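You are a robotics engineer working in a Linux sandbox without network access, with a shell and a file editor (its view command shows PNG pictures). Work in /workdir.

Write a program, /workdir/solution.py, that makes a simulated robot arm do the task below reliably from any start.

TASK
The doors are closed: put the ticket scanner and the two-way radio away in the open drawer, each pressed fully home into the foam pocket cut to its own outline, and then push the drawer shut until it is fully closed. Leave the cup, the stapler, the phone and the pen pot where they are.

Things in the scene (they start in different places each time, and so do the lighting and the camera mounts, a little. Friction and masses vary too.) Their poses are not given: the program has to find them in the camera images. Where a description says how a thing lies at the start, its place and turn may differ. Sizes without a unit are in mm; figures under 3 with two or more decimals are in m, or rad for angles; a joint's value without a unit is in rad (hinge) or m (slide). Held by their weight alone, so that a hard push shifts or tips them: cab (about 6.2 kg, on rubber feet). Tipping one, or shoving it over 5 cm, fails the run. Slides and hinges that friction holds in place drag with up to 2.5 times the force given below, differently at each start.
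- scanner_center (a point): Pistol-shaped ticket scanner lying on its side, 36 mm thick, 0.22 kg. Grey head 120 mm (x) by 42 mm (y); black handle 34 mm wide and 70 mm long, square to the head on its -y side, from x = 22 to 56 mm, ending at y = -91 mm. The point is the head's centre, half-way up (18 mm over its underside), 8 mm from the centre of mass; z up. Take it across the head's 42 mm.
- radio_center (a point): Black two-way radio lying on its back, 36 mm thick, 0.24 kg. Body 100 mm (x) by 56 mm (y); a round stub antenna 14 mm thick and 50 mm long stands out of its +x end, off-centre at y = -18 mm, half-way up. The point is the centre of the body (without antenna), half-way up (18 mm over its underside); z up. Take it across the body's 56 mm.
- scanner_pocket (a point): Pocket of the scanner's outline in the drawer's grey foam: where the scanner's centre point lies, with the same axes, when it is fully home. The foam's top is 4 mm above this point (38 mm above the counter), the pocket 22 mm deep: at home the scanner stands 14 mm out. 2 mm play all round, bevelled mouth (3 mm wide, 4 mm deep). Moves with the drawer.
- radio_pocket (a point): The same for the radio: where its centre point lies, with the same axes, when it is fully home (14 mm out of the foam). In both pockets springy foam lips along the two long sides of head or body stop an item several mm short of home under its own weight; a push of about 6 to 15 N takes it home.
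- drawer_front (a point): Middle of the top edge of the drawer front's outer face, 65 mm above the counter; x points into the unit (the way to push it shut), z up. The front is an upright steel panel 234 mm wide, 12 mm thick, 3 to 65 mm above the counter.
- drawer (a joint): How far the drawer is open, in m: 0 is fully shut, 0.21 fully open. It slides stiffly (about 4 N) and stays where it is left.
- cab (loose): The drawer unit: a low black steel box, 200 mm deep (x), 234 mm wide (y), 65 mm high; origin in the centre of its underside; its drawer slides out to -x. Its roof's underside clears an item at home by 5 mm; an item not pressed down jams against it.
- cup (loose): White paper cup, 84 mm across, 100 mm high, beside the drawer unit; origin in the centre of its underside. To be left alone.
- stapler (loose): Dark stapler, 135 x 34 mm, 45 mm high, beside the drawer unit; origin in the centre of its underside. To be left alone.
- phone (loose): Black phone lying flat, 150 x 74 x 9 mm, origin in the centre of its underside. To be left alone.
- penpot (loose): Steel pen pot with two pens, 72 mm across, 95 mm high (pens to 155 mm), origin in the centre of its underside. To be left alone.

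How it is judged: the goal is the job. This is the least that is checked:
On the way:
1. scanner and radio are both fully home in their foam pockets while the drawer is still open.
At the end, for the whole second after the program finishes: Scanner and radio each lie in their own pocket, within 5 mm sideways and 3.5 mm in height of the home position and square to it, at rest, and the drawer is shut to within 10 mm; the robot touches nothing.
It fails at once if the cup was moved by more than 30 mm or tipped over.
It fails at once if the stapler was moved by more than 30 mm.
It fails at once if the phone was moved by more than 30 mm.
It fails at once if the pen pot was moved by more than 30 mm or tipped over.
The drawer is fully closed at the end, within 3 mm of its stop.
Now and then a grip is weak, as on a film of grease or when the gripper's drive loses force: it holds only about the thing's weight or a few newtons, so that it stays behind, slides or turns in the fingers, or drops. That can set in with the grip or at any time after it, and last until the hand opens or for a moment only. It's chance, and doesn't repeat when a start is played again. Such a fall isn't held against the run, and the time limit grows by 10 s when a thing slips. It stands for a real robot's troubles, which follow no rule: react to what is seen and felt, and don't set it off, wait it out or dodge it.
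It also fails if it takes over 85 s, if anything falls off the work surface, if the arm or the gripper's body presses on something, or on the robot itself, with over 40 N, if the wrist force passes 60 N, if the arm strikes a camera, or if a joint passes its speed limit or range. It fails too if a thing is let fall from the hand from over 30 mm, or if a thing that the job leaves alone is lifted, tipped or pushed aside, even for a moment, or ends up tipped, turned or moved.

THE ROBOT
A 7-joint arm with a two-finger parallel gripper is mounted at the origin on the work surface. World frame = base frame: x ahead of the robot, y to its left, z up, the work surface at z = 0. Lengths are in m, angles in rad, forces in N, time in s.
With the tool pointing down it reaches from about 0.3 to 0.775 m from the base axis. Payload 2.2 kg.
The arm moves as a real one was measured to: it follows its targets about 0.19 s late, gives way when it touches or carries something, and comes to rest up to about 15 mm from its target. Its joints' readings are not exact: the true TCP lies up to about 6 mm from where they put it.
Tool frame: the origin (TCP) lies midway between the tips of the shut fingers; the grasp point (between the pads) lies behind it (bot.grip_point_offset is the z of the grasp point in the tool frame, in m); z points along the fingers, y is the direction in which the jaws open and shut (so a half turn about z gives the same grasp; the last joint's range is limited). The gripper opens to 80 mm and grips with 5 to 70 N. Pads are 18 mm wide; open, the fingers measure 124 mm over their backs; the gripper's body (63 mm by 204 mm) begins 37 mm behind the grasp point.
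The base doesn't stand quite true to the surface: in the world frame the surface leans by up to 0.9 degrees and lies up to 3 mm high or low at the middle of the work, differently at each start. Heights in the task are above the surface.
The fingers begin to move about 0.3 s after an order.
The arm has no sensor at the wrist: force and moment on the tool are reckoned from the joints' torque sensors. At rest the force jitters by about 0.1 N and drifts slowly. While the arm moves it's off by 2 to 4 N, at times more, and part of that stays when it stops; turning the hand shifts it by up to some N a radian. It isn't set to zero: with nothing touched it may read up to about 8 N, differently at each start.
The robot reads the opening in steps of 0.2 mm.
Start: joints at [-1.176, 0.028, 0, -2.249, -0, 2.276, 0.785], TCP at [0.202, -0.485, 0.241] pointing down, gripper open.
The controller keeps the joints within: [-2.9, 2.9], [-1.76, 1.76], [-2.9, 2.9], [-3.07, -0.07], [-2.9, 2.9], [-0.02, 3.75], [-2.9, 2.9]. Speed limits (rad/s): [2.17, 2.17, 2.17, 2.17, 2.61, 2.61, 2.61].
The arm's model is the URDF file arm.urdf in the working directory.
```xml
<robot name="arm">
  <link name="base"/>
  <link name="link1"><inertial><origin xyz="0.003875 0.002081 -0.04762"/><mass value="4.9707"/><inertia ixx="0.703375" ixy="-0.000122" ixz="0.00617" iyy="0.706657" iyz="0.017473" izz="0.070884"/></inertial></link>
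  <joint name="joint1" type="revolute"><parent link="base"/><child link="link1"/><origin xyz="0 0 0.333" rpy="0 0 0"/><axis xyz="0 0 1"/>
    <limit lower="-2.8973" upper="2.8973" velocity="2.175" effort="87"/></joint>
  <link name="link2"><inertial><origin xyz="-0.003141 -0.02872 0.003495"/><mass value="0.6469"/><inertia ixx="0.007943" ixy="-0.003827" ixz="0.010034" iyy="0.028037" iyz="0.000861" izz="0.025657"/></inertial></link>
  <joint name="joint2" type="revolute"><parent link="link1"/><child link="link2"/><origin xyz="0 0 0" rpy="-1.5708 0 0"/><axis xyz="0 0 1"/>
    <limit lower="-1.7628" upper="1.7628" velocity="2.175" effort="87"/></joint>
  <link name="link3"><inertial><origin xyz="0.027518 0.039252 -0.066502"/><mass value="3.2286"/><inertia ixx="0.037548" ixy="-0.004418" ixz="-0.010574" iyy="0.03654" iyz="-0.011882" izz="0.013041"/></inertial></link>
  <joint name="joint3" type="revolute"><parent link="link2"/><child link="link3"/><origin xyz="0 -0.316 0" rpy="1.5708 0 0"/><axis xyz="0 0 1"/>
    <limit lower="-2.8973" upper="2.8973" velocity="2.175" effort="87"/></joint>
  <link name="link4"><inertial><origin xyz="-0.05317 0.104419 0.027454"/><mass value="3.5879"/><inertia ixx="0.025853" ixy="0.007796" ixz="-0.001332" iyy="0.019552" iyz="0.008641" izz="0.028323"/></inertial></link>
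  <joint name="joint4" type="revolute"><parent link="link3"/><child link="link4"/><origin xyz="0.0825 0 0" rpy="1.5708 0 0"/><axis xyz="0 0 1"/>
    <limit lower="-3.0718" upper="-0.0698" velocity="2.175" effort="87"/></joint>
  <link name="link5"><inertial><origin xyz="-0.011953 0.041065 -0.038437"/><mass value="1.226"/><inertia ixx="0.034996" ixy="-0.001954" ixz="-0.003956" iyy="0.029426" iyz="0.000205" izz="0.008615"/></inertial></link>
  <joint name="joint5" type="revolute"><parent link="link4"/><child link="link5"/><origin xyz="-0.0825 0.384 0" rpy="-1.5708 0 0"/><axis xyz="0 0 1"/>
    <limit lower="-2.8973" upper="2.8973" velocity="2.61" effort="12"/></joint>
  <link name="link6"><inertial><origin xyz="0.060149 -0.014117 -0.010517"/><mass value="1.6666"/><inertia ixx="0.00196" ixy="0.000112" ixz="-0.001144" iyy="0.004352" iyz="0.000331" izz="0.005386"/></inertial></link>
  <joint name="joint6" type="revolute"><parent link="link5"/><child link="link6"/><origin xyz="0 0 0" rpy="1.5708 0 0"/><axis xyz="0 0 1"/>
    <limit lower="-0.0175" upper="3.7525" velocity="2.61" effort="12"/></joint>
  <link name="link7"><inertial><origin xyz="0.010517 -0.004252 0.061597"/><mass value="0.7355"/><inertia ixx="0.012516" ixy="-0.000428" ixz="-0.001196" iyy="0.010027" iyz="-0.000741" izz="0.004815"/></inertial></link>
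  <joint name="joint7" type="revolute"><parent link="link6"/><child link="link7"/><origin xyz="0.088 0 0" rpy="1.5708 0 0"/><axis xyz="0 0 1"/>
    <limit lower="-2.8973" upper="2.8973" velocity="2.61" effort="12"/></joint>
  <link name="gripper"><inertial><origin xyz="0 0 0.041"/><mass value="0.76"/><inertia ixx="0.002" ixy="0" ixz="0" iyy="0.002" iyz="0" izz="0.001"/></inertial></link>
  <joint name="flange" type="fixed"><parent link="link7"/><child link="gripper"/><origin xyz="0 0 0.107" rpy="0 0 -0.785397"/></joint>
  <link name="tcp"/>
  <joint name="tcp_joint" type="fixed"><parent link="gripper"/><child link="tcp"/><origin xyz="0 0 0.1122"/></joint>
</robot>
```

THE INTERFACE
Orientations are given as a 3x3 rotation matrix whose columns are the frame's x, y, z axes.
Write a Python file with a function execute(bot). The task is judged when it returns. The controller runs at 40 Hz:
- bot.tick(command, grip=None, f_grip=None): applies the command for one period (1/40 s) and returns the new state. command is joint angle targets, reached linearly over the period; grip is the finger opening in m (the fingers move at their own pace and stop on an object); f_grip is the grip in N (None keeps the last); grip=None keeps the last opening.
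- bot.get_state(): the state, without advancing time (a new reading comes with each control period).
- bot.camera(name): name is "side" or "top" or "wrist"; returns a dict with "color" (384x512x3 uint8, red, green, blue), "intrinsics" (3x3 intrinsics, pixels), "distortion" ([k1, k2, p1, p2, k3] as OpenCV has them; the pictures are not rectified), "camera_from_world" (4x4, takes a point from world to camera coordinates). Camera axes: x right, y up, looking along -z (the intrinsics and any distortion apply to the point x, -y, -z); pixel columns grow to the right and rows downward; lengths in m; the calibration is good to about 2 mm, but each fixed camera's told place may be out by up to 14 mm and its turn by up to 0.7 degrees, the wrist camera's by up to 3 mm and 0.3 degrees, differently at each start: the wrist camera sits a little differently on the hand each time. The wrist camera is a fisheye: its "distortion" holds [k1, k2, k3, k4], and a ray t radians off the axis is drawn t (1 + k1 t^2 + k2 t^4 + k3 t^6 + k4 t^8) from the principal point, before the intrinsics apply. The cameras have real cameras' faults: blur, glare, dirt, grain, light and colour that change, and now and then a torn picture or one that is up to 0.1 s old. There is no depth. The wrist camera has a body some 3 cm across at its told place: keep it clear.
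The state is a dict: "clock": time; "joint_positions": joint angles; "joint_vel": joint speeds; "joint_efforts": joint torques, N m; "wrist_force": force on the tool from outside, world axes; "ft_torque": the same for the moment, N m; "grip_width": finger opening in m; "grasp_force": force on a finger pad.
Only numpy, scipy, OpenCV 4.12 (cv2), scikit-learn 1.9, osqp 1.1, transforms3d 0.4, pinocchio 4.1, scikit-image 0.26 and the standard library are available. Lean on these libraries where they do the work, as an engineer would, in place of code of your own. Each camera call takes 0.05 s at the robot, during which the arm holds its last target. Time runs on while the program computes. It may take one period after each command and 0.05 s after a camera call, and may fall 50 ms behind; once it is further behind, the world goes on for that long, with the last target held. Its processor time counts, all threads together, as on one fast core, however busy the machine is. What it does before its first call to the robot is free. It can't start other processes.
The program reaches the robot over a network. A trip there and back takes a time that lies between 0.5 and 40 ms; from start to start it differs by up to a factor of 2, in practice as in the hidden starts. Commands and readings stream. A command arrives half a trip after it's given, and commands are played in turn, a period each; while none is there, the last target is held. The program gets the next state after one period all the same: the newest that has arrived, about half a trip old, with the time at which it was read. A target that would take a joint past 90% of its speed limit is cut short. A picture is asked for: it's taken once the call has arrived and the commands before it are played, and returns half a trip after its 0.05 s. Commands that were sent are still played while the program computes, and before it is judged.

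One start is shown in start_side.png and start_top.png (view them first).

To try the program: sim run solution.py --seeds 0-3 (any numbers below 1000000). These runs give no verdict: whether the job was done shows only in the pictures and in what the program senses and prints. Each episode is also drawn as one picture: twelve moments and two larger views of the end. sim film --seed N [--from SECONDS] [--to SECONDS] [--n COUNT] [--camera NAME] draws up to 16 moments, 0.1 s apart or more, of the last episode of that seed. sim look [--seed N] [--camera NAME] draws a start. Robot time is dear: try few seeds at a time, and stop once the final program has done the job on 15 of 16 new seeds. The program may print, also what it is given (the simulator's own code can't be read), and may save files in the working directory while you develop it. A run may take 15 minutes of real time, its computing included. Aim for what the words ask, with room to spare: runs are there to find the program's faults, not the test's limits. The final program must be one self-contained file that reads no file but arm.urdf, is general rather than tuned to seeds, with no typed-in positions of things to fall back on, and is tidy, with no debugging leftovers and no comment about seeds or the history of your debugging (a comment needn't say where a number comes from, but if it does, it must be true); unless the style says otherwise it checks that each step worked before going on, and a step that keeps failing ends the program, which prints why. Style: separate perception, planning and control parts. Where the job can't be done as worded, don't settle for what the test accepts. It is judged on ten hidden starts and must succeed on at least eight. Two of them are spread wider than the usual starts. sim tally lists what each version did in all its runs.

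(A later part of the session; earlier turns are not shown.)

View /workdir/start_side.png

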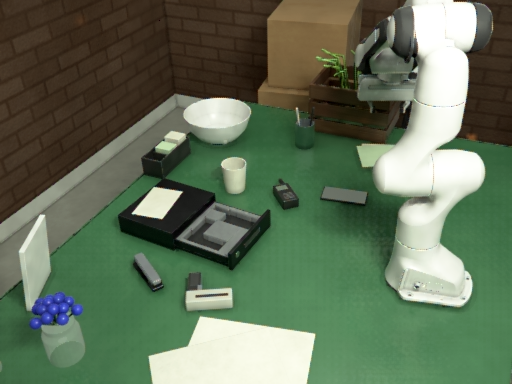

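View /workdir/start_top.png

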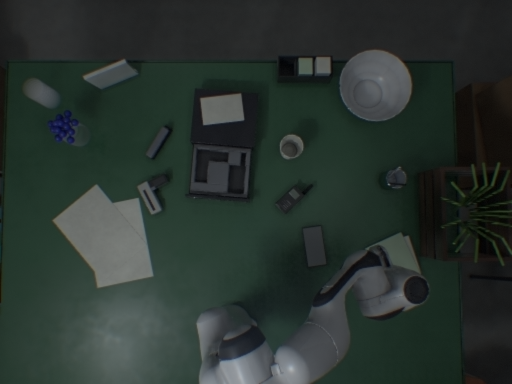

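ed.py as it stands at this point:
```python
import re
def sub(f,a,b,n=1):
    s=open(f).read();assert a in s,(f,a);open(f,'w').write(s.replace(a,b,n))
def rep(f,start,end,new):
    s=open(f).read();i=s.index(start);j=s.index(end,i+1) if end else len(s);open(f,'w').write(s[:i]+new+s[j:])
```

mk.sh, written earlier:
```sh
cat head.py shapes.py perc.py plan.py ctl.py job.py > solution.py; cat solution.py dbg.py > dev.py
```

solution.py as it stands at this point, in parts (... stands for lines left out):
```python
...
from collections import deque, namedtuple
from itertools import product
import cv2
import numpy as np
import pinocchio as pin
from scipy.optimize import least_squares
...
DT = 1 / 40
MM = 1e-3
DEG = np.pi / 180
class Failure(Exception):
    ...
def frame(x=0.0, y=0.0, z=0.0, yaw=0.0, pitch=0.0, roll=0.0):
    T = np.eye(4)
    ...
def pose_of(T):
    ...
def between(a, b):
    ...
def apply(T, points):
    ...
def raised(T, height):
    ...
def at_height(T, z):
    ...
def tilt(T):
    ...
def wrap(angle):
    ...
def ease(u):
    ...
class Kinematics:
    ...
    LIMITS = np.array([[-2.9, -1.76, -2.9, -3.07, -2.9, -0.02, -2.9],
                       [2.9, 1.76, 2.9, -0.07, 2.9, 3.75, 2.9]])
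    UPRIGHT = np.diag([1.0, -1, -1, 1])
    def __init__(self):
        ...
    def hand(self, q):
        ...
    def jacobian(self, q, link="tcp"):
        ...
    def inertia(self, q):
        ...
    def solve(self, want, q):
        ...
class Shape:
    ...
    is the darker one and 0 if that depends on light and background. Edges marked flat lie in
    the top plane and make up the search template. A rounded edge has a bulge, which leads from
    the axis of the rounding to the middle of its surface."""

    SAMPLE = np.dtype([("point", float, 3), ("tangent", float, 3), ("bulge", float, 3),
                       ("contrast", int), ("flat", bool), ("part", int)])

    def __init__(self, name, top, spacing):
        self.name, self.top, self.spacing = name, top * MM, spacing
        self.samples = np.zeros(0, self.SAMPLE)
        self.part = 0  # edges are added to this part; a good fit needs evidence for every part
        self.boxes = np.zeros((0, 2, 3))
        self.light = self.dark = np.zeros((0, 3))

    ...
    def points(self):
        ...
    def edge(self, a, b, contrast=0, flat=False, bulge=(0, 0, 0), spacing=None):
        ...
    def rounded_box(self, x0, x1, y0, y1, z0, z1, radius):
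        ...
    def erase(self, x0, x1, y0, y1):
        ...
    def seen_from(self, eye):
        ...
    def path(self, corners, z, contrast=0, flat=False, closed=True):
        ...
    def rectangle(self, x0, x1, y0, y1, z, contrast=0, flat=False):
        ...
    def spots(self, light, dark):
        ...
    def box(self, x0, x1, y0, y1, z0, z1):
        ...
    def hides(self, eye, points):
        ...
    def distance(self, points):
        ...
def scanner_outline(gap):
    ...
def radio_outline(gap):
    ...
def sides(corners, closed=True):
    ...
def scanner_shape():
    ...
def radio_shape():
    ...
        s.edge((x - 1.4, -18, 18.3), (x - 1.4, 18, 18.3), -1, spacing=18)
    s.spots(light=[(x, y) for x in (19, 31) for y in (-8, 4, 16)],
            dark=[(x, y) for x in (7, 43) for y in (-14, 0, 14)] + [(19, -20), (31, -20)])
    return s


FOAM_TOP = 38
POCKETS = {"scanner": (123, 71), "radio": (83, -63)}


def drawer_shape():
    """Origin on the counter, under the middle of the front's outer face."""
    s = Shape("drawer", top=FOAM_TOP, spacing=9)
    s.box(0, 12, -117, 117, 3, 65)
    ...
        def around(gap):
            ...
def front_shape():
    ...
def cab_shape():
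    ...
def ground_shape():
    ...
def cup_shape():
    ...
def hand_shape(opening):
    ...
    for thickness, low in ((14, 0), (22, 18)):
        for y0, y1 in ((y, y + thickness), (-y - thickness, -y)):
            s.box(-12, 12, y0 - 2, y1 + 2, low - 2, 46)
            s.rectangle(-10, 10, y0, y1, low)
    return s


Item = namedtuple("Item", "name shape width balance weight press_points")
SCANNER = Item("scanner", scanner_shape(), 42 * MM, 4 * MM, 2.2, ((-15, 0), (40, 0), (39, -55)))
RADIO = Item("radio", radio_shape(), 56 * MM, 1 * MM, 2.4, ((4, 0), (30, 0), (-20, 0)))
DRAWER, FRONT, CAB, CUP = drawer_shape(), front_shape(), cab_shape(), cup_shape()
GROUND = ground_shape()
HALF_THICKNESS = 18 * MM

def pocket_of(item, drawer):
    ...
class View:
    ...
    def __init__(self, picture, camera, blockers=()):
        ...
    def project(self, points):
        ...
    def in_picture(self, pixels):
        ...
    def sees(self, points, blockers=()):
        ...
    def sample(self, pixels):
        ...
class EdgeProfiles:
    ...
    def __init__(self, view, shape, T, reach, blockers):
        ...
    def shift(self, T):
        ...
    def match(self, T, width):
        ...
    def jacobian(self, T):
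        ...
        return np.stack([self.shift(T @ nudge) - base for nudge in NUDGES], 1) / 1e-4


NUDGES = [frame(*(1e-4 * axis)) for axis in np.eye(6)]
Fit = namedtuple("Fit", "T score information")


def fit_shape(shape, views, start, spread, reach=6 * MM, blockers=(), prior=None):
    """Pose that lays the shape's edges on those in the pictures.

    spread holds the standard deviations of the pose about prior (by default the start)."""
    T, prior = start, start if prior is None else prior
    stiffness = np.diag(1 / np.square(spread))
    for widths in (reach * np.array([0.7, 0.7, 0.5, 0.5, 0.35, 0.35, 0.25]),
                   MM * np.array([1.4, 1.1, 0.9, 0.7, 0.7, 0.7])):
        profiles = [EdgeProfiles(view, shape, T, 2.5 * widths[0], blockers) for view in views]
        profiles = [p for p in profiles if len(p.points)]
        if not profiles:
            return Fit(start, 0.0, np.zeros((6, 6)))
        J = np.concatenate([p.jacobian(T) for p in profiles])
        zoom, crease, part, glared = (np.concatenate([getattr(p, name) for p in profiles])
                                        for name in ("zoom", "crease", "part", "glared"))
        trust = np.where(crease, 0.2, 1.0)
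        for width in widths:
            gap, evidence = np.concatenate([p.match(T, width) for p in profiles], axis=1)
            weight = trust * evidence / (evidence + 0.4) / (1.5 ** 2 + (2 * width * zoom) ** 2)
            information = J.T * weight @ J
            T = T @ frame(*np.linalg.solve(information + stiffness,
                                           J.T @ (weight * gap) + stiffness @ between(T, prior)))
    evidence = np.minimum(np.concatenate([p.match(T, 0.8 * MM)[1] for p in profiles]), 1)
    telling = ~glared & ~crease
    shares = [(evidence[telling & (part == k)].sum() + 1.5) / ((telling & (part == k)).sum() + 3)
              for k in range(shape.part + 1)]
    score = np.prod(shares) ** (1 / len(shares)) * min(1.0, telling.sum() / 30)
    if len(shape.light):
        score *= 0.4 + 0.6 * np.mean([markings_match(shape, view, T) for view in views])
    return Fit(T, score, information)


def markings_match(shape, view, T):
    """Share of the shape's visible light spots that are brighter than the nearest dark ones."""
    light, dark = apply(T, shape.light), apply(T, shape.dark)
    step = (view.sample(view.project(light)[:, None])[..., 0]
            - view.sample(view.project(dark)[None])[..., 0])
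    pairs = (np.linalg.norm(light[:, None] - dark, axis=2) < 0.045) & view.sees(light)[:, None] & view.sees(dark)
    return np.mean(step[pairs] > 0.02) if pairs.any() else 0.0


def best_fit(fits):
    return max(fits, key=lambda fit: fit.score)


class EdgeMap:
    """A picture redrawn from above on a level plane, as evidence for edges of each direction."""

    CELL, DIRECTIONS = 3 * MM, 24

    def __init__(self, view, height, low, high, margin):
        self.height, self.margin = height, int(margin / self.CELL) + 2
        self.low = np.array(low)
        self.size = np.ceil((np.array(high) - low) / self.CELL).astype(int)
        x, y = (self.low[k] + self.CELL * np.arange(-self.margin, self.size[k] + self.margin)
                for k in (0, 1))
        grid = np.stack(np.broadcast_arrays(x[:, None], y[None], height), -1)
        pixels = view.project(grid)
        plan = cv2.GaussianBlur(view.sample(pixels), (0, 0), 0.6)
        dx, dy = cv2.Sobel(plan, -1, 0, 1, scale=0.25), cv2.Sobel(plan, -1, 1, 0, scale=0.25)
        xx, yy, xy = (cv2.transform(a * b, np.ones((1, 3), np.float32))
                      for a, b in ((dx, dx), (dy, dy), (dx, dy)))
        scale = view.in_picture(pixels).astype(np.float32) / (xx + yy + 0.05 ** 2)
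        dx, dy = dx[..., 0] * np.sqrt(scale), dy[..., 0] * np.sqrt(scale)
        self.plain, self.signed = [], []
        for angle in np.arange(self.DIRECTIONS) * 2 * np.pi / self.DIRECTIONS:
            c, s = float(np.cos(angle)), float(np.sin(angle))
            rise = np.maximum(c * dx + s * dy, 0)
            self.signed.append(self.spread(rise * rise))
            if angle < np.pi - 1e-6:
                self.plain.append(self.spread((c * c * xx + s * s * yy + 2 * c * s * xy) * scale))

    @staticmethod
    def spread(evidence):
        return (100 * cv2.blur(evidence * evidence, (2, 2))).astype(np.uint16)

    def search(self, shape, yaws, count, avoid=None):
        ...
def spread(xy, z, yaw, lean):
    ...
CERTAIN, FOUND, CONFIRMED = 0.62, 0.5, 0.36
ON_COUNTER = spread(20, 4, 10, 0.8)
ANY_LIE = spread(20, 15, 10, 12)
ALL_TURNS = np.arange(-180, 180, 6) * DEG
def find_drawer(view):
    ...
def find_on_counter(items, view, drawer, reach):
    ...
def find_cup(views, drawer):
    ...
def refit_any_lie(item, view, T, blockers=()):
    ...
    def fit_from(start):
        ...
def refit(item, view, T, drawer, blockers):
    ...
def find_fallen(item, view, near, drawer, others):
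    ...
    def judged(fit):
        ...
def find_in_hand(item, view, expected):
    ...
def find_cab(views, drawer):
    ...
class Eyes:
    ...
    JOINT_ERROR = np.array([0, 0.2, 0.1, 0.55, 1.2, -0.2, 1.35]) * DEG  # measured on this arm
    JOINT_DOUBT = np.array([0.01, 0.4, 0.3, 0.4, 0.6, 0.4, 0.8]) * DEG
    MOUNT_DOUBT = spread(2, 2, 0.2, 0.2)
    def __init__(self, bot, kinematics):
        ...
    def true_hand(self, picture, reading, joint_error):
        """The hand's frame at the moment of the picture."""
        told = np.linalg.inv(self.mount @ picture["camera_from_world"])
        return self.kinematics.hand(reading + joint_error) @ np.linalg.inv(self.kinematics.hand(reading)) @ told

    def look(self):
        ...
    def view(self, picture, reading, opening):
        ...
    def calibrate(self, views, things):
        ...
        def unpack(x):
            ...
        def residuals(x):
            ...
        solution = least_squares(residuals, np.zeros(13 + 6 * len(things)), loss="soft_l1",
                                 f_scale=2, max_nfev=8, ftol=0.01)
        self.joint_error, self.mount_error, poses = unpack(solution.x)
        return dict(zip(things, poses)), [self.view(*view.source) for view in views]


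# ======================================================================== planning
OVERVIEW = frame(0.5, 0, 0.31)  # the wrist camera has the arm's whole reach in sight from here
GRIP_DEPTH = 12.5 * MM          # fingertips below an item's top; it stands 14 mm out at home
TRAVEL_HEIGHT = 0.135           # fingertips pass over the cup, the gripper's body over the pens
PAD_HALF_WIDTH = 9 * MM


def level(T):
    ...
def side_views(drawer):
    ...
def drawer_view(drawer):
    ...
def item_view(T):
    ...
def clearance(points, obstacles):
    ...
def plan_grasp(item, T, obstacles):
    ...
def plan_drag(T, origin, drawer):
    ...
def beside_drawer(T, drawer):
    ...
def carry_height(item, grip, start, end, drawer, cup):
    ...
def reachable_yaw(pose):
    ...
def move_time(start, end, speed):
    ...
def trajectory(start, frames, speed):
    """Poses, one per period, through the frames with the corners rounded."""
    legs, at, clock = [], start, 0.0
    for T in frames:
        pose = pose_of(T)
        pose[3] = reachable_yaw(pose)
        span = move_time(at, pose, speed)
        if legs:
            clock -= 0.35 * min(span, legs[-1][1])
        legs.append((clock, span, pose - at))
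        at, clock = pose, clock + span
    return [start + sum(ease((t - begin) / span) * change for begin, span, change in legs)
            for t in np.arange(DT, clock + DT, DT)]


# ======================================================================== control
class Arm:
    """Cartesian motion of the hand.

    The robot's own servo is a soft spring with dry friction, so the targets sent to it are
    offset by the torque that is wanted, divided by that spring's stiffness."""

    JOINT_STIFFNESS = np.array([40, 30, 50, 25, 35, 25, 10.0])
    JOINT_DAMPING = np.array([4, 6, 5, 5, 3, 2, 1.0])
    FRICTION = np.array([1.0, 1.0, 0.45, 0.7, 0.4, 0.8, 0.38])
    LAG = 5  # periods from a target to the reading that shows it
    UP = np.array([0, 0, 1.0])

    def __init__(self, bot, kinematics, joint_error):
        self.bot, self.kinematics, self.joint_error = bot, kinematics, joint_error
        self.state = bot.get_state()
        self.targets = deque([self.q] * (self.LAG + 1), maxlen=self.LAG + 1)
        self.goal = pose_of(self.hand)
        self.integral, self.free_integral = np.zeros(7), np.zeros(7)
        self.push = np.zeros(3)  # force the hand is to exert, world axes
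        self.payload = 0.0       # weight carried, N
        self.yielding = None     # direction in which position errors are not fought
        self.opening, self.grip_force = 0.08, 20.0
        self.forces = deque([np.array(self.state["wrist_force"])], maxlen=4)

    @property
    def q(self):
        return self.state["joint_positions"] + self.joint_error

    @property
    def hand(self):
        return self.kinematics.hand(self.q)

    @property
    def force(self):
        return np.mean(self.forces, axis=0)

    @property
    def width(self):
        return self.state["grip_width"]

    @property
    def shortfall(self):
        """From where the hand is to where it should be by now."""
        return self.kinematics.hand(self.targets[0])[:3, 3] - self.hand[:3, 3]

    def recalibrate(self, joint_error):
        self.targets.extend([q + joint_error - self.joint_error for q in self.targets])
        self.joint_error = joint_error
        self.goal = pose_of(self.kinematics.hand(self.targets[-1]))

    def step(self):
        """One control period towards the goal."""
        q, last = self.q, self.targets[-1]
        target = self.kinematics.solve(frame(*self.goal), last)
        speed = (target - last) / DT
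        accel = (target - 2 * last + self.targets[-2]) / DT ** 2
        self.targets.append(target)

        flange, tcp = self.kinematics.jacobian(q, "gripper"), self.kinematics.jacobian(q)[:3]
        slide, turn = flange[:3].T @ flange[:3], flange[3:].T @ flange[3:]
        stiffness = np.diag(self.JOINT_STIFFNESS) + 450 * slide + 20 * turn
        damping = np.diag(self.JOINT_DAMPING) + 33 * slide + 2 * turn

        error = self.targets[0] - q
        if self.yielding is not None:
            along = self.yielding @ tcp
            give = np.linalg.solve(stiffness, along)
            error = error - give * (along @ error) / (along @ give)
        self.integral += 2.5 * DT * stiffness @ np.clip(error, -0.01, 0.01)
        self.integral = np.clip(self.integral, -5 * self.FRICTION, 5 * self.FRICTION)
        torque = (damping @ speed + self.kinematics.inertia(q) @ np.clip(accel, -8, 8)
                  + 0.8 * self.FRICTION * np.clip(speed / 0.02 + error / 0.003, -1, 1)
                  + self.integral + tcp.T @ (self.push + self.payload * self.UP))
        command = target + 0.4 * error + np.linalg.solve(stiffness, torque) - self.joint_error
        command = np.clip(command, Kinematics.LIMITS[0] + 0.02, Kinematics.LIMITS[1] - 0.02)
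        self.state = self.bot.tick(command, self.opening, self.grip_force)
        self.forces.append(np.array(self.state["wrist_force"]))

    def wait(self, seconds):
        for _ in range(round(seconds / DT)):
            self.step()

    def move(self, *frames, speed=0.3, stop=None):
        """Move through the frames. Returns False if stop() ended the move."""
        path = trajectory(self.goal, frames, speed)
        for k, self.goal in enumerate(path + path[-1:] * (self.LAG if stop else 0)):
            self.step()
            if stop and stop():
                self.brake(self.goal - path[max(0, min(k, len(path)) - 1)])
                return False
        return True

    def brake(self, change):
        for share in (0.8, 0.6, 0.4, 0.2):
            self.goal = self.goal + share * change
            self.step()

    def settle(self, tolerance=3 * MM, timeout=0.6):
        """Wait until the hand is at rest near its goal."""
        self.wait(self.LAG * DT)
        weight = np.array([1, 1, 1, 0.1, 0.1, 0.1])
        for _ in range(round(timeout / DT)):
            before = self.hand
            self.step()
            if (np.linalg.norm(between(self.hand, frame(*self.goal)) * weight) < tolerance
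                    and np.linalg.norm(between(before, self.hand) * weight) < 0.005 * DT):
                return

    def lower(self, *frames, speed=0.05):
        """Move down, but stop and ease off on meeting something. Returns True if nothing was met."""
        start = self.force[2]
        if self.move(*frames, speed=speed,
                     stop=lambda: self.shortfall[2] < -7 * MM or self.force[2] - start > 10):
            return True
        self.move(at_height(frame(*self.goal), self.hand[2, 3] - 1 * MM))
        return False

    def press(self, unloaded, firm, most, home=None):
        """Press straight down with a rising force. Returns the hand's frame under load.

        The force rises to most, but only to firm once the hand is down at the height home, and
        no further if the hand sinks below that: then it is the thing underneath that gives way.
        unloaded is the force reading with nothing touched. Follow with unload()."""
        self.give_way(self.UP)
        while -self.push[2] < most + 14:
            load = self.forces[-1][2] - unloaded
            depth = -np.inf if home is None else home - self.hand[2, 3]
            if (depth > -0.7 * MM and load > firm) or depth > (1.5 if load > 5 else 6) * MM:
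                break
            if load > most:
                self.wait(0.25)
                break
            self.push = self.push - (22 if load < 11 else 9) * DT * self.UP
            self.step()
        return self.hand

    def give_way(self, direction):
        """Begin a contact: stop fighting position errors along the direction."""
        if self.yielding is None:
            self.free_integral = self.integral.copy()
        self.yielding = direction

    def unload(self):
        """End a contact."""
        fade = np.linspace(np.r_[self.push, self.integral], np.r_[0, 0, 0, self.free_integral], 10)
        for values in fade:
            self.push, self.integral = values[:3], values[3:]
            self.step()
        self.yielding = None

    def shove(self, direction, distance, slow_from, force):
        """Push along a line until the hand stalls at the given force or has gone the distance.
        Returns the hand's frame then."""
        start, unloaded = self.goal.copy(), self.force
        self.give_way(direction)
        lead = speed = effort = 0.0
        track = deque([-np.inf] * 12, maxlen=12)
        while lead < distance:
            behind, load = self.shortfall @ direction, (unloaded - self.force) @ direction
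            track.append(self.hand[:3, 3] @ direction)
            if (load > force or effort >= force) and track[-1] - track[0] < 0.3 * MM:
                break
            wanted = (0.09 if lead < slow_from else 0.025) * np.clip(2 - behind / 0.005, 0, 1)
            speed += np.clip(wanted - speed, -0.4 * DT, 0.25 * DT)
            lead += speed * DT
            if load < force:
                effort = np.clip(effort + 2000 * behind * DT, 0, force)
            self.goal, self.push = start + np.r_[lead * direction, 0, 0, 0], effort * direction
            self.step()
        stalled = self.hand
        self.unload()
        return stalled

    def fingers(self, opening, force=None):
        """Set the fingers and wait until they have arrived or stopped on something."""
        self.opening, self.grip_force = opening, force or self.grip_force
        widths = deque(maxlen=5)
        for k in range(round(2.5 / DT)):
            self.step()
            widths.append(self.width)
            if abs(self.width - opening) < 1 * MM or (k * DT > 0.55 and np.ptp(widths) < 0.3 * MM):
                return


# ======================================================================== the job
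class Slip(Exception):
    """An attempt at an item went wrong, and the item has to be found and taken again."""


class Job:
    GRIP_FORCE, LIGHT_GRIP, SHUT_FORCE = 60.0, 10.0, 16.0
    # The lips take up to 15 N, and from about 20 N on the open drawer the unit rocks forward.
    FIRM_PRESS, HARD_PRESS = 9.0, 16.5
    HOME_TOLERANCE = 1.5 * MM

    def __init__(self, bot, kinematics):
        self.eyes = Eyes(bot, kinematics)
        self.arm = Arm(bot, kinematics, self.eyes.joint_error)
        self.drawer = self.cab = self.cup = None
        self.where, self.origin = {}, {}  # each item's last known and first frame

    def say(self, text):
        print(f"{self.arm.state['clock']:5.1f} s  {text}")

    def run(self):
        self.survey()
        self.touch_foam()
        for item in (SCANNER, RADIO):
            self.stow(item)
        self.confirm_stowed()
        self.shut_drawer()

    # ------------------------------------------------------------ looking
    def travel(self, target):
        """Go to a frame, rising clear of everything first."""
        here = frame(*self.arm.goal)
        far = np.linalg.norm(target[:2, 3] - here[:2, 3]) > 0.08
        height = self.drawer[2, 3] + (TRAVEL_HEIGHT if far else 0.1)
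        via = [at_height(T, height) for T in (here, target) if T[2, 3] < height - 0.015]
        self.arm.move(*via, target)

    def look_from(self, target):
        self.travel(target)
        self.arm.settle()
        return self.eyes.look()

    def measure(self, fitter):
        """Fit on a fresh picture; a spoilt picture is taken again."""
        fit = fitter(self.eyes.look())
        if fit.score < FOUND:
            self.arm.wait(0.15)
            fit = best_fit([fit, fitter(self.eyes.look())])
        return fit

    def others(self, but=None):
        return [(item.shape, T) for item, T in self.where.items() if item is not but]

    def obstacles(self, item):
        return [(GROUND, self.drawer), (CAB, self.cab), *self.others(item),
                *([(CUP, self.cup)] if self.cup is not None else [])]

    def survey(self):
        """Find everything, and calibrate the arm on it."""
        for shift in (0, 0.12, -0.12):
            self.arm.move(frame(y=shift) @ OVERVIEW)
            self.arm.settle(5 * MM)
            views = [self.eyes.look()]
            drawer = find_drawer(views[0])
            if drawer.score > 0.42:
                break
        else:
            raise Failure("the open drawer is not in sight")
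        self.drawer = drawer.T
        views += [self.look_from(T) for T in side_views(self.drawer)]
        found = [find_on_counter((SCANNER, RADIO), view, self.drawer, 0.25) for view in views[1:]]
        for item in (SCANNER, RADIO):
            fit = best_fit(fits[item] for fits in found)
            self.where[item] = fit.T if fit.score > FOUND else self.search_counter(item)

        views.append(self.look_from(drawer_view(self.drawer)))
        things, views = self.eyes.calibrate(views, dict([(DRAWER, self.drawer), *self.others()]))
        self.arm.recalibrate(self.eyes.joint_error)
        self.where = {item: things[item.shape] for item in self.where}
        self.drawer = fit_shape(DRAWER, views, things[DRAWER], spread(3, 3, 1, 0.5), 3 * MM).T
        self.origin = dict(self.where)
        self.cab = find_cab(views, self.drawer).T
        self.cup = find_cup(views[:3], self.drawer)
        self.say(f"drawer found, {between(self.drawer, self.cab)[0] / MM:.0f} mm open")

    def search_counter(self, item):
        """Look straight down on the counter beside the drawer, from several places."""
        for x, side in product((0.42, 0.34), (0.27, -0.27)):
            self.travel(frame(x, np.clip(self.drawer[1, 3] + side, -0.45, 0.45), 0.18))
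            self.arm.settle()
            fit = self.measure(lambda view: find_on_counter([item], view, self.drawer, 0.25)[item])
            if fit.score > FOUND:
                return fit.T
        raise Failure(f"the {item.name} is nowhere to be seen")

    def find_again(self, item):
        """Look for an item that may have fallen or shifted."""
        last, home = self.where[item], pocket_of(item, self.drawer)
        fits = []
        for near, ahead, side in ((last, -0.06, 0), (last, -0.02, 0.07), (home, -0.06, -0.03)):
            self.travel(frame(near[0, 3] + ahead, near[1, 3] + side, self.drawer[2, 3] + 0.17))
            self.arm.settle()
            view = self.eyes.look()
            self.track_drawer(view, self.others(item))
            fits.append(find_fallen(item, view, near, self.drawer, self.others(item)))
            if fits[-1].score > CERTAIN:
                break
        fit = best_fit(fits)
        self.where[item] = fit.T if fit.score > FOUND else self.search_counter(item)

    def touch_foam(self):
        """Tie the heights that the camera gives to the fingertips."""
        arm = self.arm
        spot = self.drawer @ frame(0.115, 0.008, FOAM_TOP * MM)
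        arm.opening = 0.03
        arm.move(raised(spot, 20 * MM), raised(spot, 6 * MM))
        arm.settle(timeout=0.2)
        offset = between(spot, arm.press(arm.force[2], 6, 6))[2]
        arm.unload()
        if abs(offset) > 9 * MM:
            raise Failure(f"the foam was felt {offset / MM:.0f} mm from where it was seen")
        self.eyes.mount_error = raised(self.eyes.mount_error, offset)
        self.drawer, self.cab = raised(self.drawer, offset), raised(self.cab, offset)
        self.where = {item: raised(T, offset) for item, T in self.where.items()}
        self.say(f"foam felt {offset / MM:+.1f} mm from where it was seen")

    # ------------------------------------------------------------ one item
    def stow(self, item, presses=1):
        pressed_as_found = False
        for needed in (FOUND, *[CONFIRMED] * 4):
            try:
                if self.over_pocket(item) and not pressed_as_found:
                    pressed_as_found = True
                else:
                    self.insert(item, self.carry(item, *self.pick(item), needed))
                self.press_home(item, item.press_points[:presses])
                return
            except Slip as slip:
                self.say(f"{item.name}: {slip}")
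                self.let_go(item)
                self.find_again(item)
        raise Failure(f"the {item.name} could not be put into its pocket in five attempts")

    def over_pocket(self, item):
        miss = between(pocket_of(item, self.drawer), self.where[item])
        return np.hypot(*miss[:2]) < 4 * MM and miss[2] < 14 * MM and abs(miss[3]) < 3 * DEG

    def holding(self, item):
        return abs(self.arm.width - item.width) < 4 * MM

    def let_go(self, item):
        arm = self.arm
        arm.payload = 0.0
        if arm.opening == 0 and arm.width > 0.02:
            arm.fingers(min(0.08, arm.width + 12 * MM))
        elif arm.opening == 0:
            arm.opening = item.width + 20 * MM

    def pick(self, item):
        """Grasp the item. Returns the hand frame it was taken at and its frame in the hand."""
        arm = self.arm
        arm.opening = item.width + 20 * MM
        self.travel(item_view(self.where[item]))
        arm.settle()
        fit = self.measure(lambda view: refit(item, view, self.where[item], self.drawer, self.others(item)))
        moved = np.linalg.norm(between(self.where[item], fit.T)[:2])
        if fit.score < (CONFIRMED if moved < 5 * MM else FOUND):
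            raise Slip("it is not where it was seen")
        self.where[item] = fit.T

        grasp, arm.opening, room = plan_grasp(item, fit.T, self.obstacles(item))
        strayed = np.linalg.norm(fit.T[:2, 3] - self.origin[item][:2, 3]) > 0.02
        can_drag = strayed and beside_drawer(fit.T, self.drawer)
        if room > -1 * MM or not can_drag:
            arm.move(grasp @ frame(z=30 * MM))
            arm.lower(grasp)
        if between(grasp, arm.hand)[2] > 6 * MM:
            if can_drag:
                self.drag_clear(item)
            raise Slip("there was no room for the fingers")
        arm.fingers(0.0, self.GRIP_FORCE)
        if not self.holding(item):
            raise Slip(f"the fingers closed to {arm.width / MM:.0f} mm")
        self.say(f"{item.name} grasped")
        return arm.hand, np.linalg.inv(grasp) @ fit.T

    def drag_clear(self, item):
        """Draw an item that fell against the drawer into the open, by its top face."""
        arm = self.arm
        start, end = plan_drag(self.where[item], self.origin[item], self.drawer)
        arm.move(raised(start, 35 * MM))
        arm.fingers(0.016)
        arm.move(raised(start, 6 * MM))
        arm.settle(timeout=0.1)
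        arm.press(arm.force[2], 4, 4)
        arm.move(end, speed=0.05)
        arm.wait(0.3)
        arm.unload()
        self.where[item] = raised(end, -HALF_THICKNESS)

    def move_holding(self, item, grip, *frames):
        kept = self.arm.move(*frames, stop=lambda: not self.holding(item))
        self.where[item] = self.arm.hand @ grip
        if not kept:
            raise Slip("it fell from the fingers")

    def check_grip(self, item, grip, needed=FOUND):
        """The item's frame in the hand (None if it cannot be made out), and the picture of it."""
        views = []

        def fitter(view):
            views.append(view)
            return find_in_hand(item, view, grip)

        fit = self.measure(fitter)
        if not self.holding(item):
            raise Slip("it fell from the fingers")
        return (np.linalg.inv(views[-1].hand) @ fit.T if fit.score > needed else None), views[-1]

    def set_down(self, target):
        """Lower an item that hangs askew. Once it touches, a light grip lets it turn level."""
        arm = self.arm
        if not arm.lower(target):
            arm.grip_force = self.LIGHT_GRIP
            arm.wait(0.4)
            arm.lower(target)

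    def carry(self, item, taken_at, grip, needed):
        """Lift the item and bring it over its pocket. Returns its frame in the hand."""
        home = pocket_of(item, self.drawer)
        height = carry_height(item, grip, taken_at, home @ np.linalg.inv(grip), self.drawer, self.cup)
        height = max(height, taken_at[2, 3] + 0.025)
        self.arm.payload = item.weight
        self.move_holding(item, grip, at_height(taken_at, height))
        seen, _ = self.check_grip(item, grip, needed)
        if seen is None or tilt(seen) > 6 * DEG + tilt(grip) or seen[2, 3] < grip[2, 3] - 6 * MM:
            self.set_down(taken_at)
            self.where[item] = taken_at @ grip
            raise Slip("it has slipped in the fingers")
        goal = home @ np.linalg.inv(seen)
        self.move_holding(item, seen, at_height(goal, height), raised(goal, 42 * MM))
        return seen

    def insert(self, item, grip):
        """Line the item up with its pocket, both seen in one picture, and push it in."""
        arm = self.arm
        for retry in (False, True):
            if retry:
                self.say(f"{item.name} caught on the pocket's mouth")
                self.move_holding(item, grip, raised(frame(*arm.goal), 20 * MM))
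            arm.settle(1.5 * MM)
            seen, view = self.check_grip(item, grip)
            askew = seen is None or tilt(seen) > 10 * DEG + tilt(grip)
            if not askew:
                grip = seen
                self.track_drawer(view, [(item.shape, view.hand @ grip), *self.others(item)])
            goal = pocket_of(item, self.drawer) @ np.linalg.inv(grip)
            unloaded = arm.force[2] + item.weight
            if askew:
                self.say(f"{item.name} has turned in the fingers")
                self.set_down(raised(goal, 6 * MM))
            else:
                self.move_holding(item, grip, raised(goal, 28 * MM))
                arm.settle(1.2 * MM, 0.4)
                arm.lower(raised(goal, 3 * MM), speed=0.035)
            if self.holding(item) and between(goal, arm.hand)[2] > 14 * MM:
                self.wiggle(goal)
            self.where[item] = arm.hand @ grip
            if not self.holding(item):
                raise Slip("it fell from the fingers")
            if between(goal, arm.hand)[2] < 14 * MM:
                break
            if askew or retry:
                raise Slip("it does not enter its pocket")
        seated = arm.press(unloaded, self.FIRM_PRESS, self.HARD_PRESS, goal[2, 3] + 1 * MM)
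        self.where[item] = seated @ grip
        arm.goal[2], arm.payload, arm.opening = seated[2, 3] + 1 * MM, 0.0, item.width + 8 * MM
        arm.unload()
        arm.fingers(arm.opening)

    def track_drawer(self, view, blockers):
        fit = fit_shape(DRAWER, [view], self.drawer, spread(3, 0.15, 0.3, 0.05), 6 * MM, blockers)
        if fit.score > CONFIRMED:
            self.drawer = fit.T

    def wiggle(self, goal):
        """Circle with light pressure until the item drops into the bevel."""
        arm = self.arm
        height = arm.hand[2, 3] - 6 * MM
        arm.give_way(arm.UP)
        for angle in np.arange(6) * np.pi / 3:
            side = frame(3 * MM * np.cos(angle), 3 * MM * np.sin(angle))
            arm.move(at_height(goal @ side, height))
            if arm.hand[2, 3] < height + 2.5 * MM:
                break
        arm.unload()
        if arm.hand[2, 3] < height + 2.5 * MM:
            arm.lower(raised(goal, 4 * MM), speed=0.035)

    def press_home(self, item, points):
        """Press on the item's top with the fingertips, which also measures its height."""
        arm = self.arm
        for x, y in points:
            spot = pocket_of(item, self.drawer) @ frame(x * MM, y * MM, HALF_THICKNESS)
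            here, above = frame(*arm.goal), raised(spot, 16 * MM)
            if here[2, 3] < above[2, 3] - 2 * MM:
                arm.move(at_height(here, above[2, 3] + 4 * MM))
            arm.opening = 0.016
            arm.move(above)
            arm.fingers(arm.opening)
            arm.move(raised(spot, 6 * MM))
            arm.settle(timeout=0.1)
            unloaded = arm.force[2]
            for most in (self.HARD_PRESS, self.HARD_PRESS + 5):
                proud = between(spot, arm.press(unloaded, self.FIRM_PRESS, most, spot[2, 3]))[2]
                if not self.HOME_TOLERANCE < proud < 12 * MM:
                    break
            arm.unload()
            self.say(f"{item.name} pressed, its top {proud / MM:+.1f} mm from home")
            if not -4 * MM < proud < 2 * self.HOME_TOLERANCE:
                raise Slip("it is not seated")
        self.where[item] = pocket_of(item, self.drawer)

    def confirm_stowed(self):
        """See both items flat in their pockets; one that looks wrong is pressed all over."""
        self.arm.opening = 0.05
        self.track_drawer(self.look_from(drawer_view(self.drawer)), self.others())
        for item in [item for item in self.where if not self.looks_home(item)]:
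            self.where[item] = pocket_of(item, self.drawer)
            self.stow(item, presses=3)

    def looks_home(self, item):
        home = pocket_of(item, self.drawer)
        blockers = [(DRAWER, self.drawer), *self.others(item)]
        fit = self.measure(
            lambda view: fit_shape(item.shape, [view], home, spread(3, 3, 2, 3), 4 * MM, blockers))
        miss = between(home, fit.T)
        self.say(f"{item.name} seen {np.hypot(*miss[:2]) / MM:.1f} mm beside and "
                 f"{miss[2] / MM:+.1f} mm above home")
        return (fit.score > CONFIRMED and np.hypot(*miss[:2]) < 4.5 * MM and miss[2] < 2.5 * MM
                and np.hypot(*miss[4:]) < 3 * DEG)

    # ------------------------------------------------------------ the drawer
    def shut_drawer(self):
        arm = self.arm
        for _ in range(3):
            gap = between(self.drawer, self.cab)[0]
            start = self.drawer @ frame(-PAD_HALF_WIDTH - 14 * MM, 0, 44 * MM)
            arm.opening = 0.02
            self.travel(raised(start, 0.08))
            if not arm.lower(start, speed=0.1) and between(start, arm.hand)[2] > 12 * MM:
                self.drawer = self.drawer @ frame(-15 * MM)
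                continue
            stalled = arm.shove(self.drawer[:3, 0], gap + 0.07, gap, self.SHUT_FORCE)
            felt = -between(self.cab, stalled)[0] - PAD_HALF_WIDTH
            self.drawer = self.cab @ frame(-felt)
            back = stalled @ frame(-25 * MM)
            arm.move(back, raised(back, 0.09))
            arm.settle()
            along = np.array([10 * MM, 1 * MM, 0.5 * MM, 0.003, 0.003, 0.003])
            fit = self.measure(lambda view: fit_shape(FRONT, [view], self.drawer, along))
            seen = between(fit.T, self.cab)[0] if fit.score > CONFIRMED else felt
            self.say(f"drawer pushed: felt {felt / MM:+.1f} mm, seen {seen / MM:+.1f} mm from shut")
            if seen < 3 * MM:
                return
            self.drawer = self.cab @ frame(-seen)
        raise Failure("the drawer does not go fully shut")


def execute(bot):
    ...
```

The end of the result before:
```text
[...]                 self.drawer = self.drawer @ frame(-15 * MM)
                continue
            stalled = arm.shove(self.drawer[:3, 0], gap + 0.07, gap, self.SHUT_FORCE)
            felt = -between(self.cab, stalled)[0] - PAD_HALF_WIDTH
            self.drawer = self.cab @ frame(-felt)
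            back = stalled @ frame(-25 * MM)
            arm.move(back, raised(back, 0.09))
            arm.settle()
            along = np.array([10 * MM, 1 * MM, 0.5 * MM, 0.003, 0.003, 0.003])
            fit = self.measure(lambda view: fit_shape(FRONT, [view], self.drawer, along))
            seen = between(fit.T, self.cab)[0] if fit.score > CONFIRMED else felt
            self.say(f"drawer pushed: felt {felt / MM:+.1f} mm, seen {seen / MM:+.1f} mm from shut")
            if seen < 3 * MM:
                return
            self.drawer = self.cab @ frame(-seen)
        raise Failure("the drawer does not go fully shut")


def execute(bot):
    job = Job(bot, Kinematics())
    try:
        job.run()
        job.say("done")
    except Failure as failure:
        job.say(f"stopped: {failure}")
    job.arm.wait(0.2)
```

```bash
cd /workdir; python3 - <<'E'
from ed import *
sub('job.py','''        if seen is None or tilt(seen) > 6 * DEG + tilt(grip) or seen[2, 3] < grip[2, 3] - 6 * MM:
''','''        slipped = seen is None or tilt(seen) > 6 * DEG + tilt(grip) or seen[2, 3] < grip[2, 3] - 6 * MM
        if slipped or self.arm.state["grasp_force"] < self.GRIP_FORCE / 4:
''')
sub('job.py','raise Slip("it has slipped in the fingers")','raise Slip("the grip is not firm")')
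sub('job.py','''        fit = self.measure(lambda view: refit(item, view, self.where[item], self.drawer, self.others(item)))
''','''        fit = self.measure(
            lambda view: refit(item, view, self.where[item], self.drawer, self.others(item)))
''')
sub('job.py','''        pressed_as_found = False
''','''        """Put the item home from wherever it lies, starting afresh after each mishap."""
        pressed_as_found = False
''')
sub('job.py','''    def shut_drawer(self):
''','''    def shut_drawer(self):
        """Push the front with the fingers' edges until it stalls, then see where it stands."""
''')
sub('plan.py',"# the wrist camera has the arm's whole reach in sight from here","# hand frame for a first look at the counter in front of the arm")
rep('perc.py','def fit_shape','    for widths in','''def fit_shape(shape, views, start, doubt, reach=6 * MM, blockers=()):
    """Pose that lays the shape's edges on those in the pictures.

    doubt holds the standard deviations of the start; reach is how far edges may pull it."""
    T, stiffness = start, np.diag(1 / np.square(doubt))
''')
sub('perc.py','between(T, prior)','between(T, start)')
sub('perc.py','''                                        for name in ("zoom"''','''                                      for name in ("zoom"''')
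sub('perc.py','''    pairs = (np.linalg.norm(light[:, None] - dark, axis=2) < 0.045) & view.sees(light)[:, None] & view.sees(dark)
''','''    close = np.linalg.norm(light[:, None] - dark, axis=2) < 0.045
    pairs = close & view.sees(light)[:, None] & view.sees(dark)
''')
sub('perc.py','brighter than the nearest dark ones','brighter than the dark ones near them')
sub('perc.py','self.spread(','self.layer(',9);sub('perc.py','def spread(evidence)','def layer(evidence)')
sub('perc.py',"        return self.kinematics.hand(reading + joint_error) @ np.linalg.inv(self.kinematics.hand(reading)) @ told","        hand = self.kinematics.hand\n        return hand(reading + joint_error) @ np.linalg.inv(hand(reading)) @ told")
sub('shapes.py','def __init__(self, name, top, spacing):\n        self.name, self.top, self.spacing = name, top','def __init__(self, top, spacing):\n        self.top, self.spacing = top')
s=open('shapes.py').read();s=re.sub(r'Shape\("\w+", ','Shape(',s);open('shapes.py','w').write(s)
sub('shapes.py','"radio": (83, -63)}','"radio": (83, -63)}  # layout of the foam, measured from pictures')
sub('shapes.py','Item = namedtuple','# width: across the grasp; balance: x of the centre of mass; press_points: on the top face, in mm\nItem = namedtuple')
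E
sh mk.sh; awk 'length>108{print FILENAME": "FNR}' solution.py; python3 -m pyflakes solution.py 2>&1 | head; md5sum solution.py; sim run solution.py --seeds 100-107 > f1.txt; cat f1.txt | cut -c1-130
```

```text
029663ee74c55470f6f37cd66a62bbb4  solution.py
seed 100: ran (41.48 s, 0.78 s of it while the program computed)
  peaks (forces smoothed over 0.04 s; joint_speed as a share of its limit): {'wrist_N': 17.02, 'joint_speed': 0.59}
  printed:
      6.4 s  drawer found, 209 mm open
      8.7 s  foam felt +1.6 mm from where it was seen
     12.9 s  scanner grasped
     20.3 s  scanner pressed, its top +0.0 mm from home
     24.3 s  radio grasped
     32.0 s  radio pressed, its top +0.1 mm from home
     33.3 s  scanner seen 1.1 mm beside and -0.0 mm above home
     33.3 s  radio seen 0.6 mm beside and -0.4 mm above home
     39.9 s  drawer pushed: felt -1.1 mm, seen +0.4 mm from shut
     39.9 s  done
seed 101: ran (42.74 s, 0.78 s of it while the program computed)
  peaks (forces smoothed over 0.04 s; joint_speed as a share of its limit): {'wrist_N': 18.94, 'joint_speed': 0.68}
  printed:
      6.7 s  drawer found, 195 mm open
      9.2 s  foam felt +1.1 mm from where it was seen
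     13.6 s  scanner grasped
     21.5 s  scanner pressed, its top -0.3 mm from home
     25.4 s  radio grasped
     33.1 s  radio pressed, its top +0.2 mm from home
     34.6 s  scanner seen 2.3 mm beside and +1.4 mm above home
     34.6 s  radio seen 0.5 mm beside and -0.5 mm above home
     41.2 s  drawer pushed: felt -0.9 mm, seen +0.2 mm from shut
     41.2 s  done
seed 102: ran (42.67 s, 0.71 s of it while the program computed)
  peaks (forces smoothed over 0.04 s; joint_speed as a share of its limit): {'wrist_N': 21.96, 'joint_speed': 0.65}
  printed:
      6.1 s  drawer found, 203 mm open
      8.5 s  foam felt +4.8 mm from where it was seen
     13.1 s  scanner grasped
     21.2 s  scanner pressed, its top +0.0 mm from home
     25.1 s  radio grasped
     33.0 s  radio pressed, its top +0.2 mm from home
     34.3 s  scanner seen 1.8 mm beside and +1.0 mm above home
     34.3 s  radio seen 0.7 mm beside and -0.6 mm above home
     41.1 s  drawer pushed: felt +1.0 mm, seen +0.8 mm from shut
     41.1 s  done
seed 103: ran (41.4 s, 0.77 s of it while the program computed)
  peaks (forces smoothed over 0.04 s; joint_speed as a share of its limit): {'wrist_N': 18.58, 'joint_speed': 0.59}
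  printed:
      6.2 s  drawer found, 206 mm open
      8.5 s  foam felt +2.2 mm from where it was seen
     12.8 s  scanner grasped
     15.6 s  scanner has turned in the fingers
     20.1 s  scanner pressed, its top +0.2 mm from home
     24.0 s  radio grasped
     31.7 s  radio pressed, its top -0.1 mm from home
     33.0 s  scanner seen 1.9 mm beside and +0.4 mm above home
     33.0 s  radio seen 0.6 mm beside and -0.7 mm above home
     39.8 s  drawer pushed: felt -0.9 mm, seen -0.4 mm from shut
     39.8 s  done
seed 104: ran (41.01 s, 0.71 s of it while the program computed)
  peaks (forces smoothed over 0.04 s; joint_speed as a share of its limit): {'wrist_N': 22.27, 'joint_speed': 0.61}
  printed:
      6.1 s  drawer found, 197 mm open
      8.4 s  foam felt +1.3 mm from where it was seen
     12.5 s  scanner grasped
     19.7 s  scanner pressed, its top +0.1 mm from home
     23.9 s  radio grasped
     31.3 s  radio pressed, its top +0.0 mm from home
     32.7 s  scanner seen 1.6 mm beside and -0.3 mm above home
     32.7 s  radio seen 0.3 mm beside and -0.1 mm above home
     39.4 s  drawer pushed: felt -0.9 mm, seen +0.7 mm from shut
     39.4 s  done
seed 105: ran (46.69 s, 0.84 s of it while the program computed)
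  peaks (forces smoothed over 0.04 s; joint_speed as a share of its limit): {'wrist_N': 19.76, 'joint_speed': 0.59}
  printed:
      6.1 s  drawer found, 197 mm open
      8.4 s  foam felt +2.0 mm from where it was seen
     12.6 s  scanner grasped
     19.8 s  scanner pressed, its top +0.3 mm from home
     24.0 s  radio grasped
     24.4 s  radio: it fell from the fingers
     29.6 s  radio grasped
     37.0 s  radio pressed, its top -0.5 mm from home
     38.4 s  scanner seen 1.8 mm beside and +0.7 mm above home
     38.4 s  radio seen 0.6 mm beside and -1.2 mm above home
     45.1 s  drawer pushed: felt +1.5 mm, seen +0.3 mm from shut
     45.1 s  done
seed 106: ran (42.73 s, 0.69 s of it while the program computed)
  peaks (forces smoothed over 0.04 s; joint_speed as a share of its limit): {'wrist_N': 20.04, 'joint_speed': 0.59}
  printed:
      6.4 s  drawer found, 209 mm open
      8.8 s  foam felt +1.2 mm from where it was seen
     12.9 s  scanner grasped
     21.2 s  scanner pressed, its top +0.2 mm from home
     25.2 s  radio grasped
     32.7 s  radio pressed, its top -0.2 mm from home
     34.4 s  scanner seen 0.7 mm beside and -0.2 mm above home
     34.4 s  radio seen 0.4 mm beside and -0.2 mm above home
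     41.2 s  drawer pushed: felt +1.2 mm, seen +0.6 mm from shut
     41.2 s  done
seed 107: ran (41.55 s, 0.67 s of it while the program computed)
  peaks (forces smoothed over 0.04 s; joint_speed as a share of its limit): {'wrist_N': 19.5, 'joint_speed': 0.67}
  printed:
      6.4 s  drawer found, 198 mm open
      8.7 s  foam felt +3.1 mm from where it was seen
     12.9 s  scanner grasped
     20.1 s  scanner pressed, its top -0.3 mm from home
     24.3 s  radio grasped
     31.9 s  radio pressed, its top +0.3 mm from home
     33.3 s  scanner seen 1.5 mm beside and +0.9 mm above home
     33.3 s  radio seen 0.7 mm beside and -0.1 mm above home
     40.0 s  drawer pushed: felt -0.4 mm, seen -0.4 mm from shut
     40.0 s  done
seed 100 drawn, picture: /workdir/pics/film_32_100.png
seed 101 drawn, picture: /workdir/pics/film_32_101.png
seed 102 drawn, picture: /workdir/pics/film_32_102.png
seed 103 drawn, picture: /workdir/pics/film_32_103.png
seed 104 drawn, picture: /workdir/pics/film_32_104.png
seed 105 drawn, picture: /workdir/pics/film_32_105.png
seed 106 drawn, picture: /workdir/pics/film_32_106.png
seed 107 drawn, picture: /workdir/pics/film_32_107.png
8 run
```

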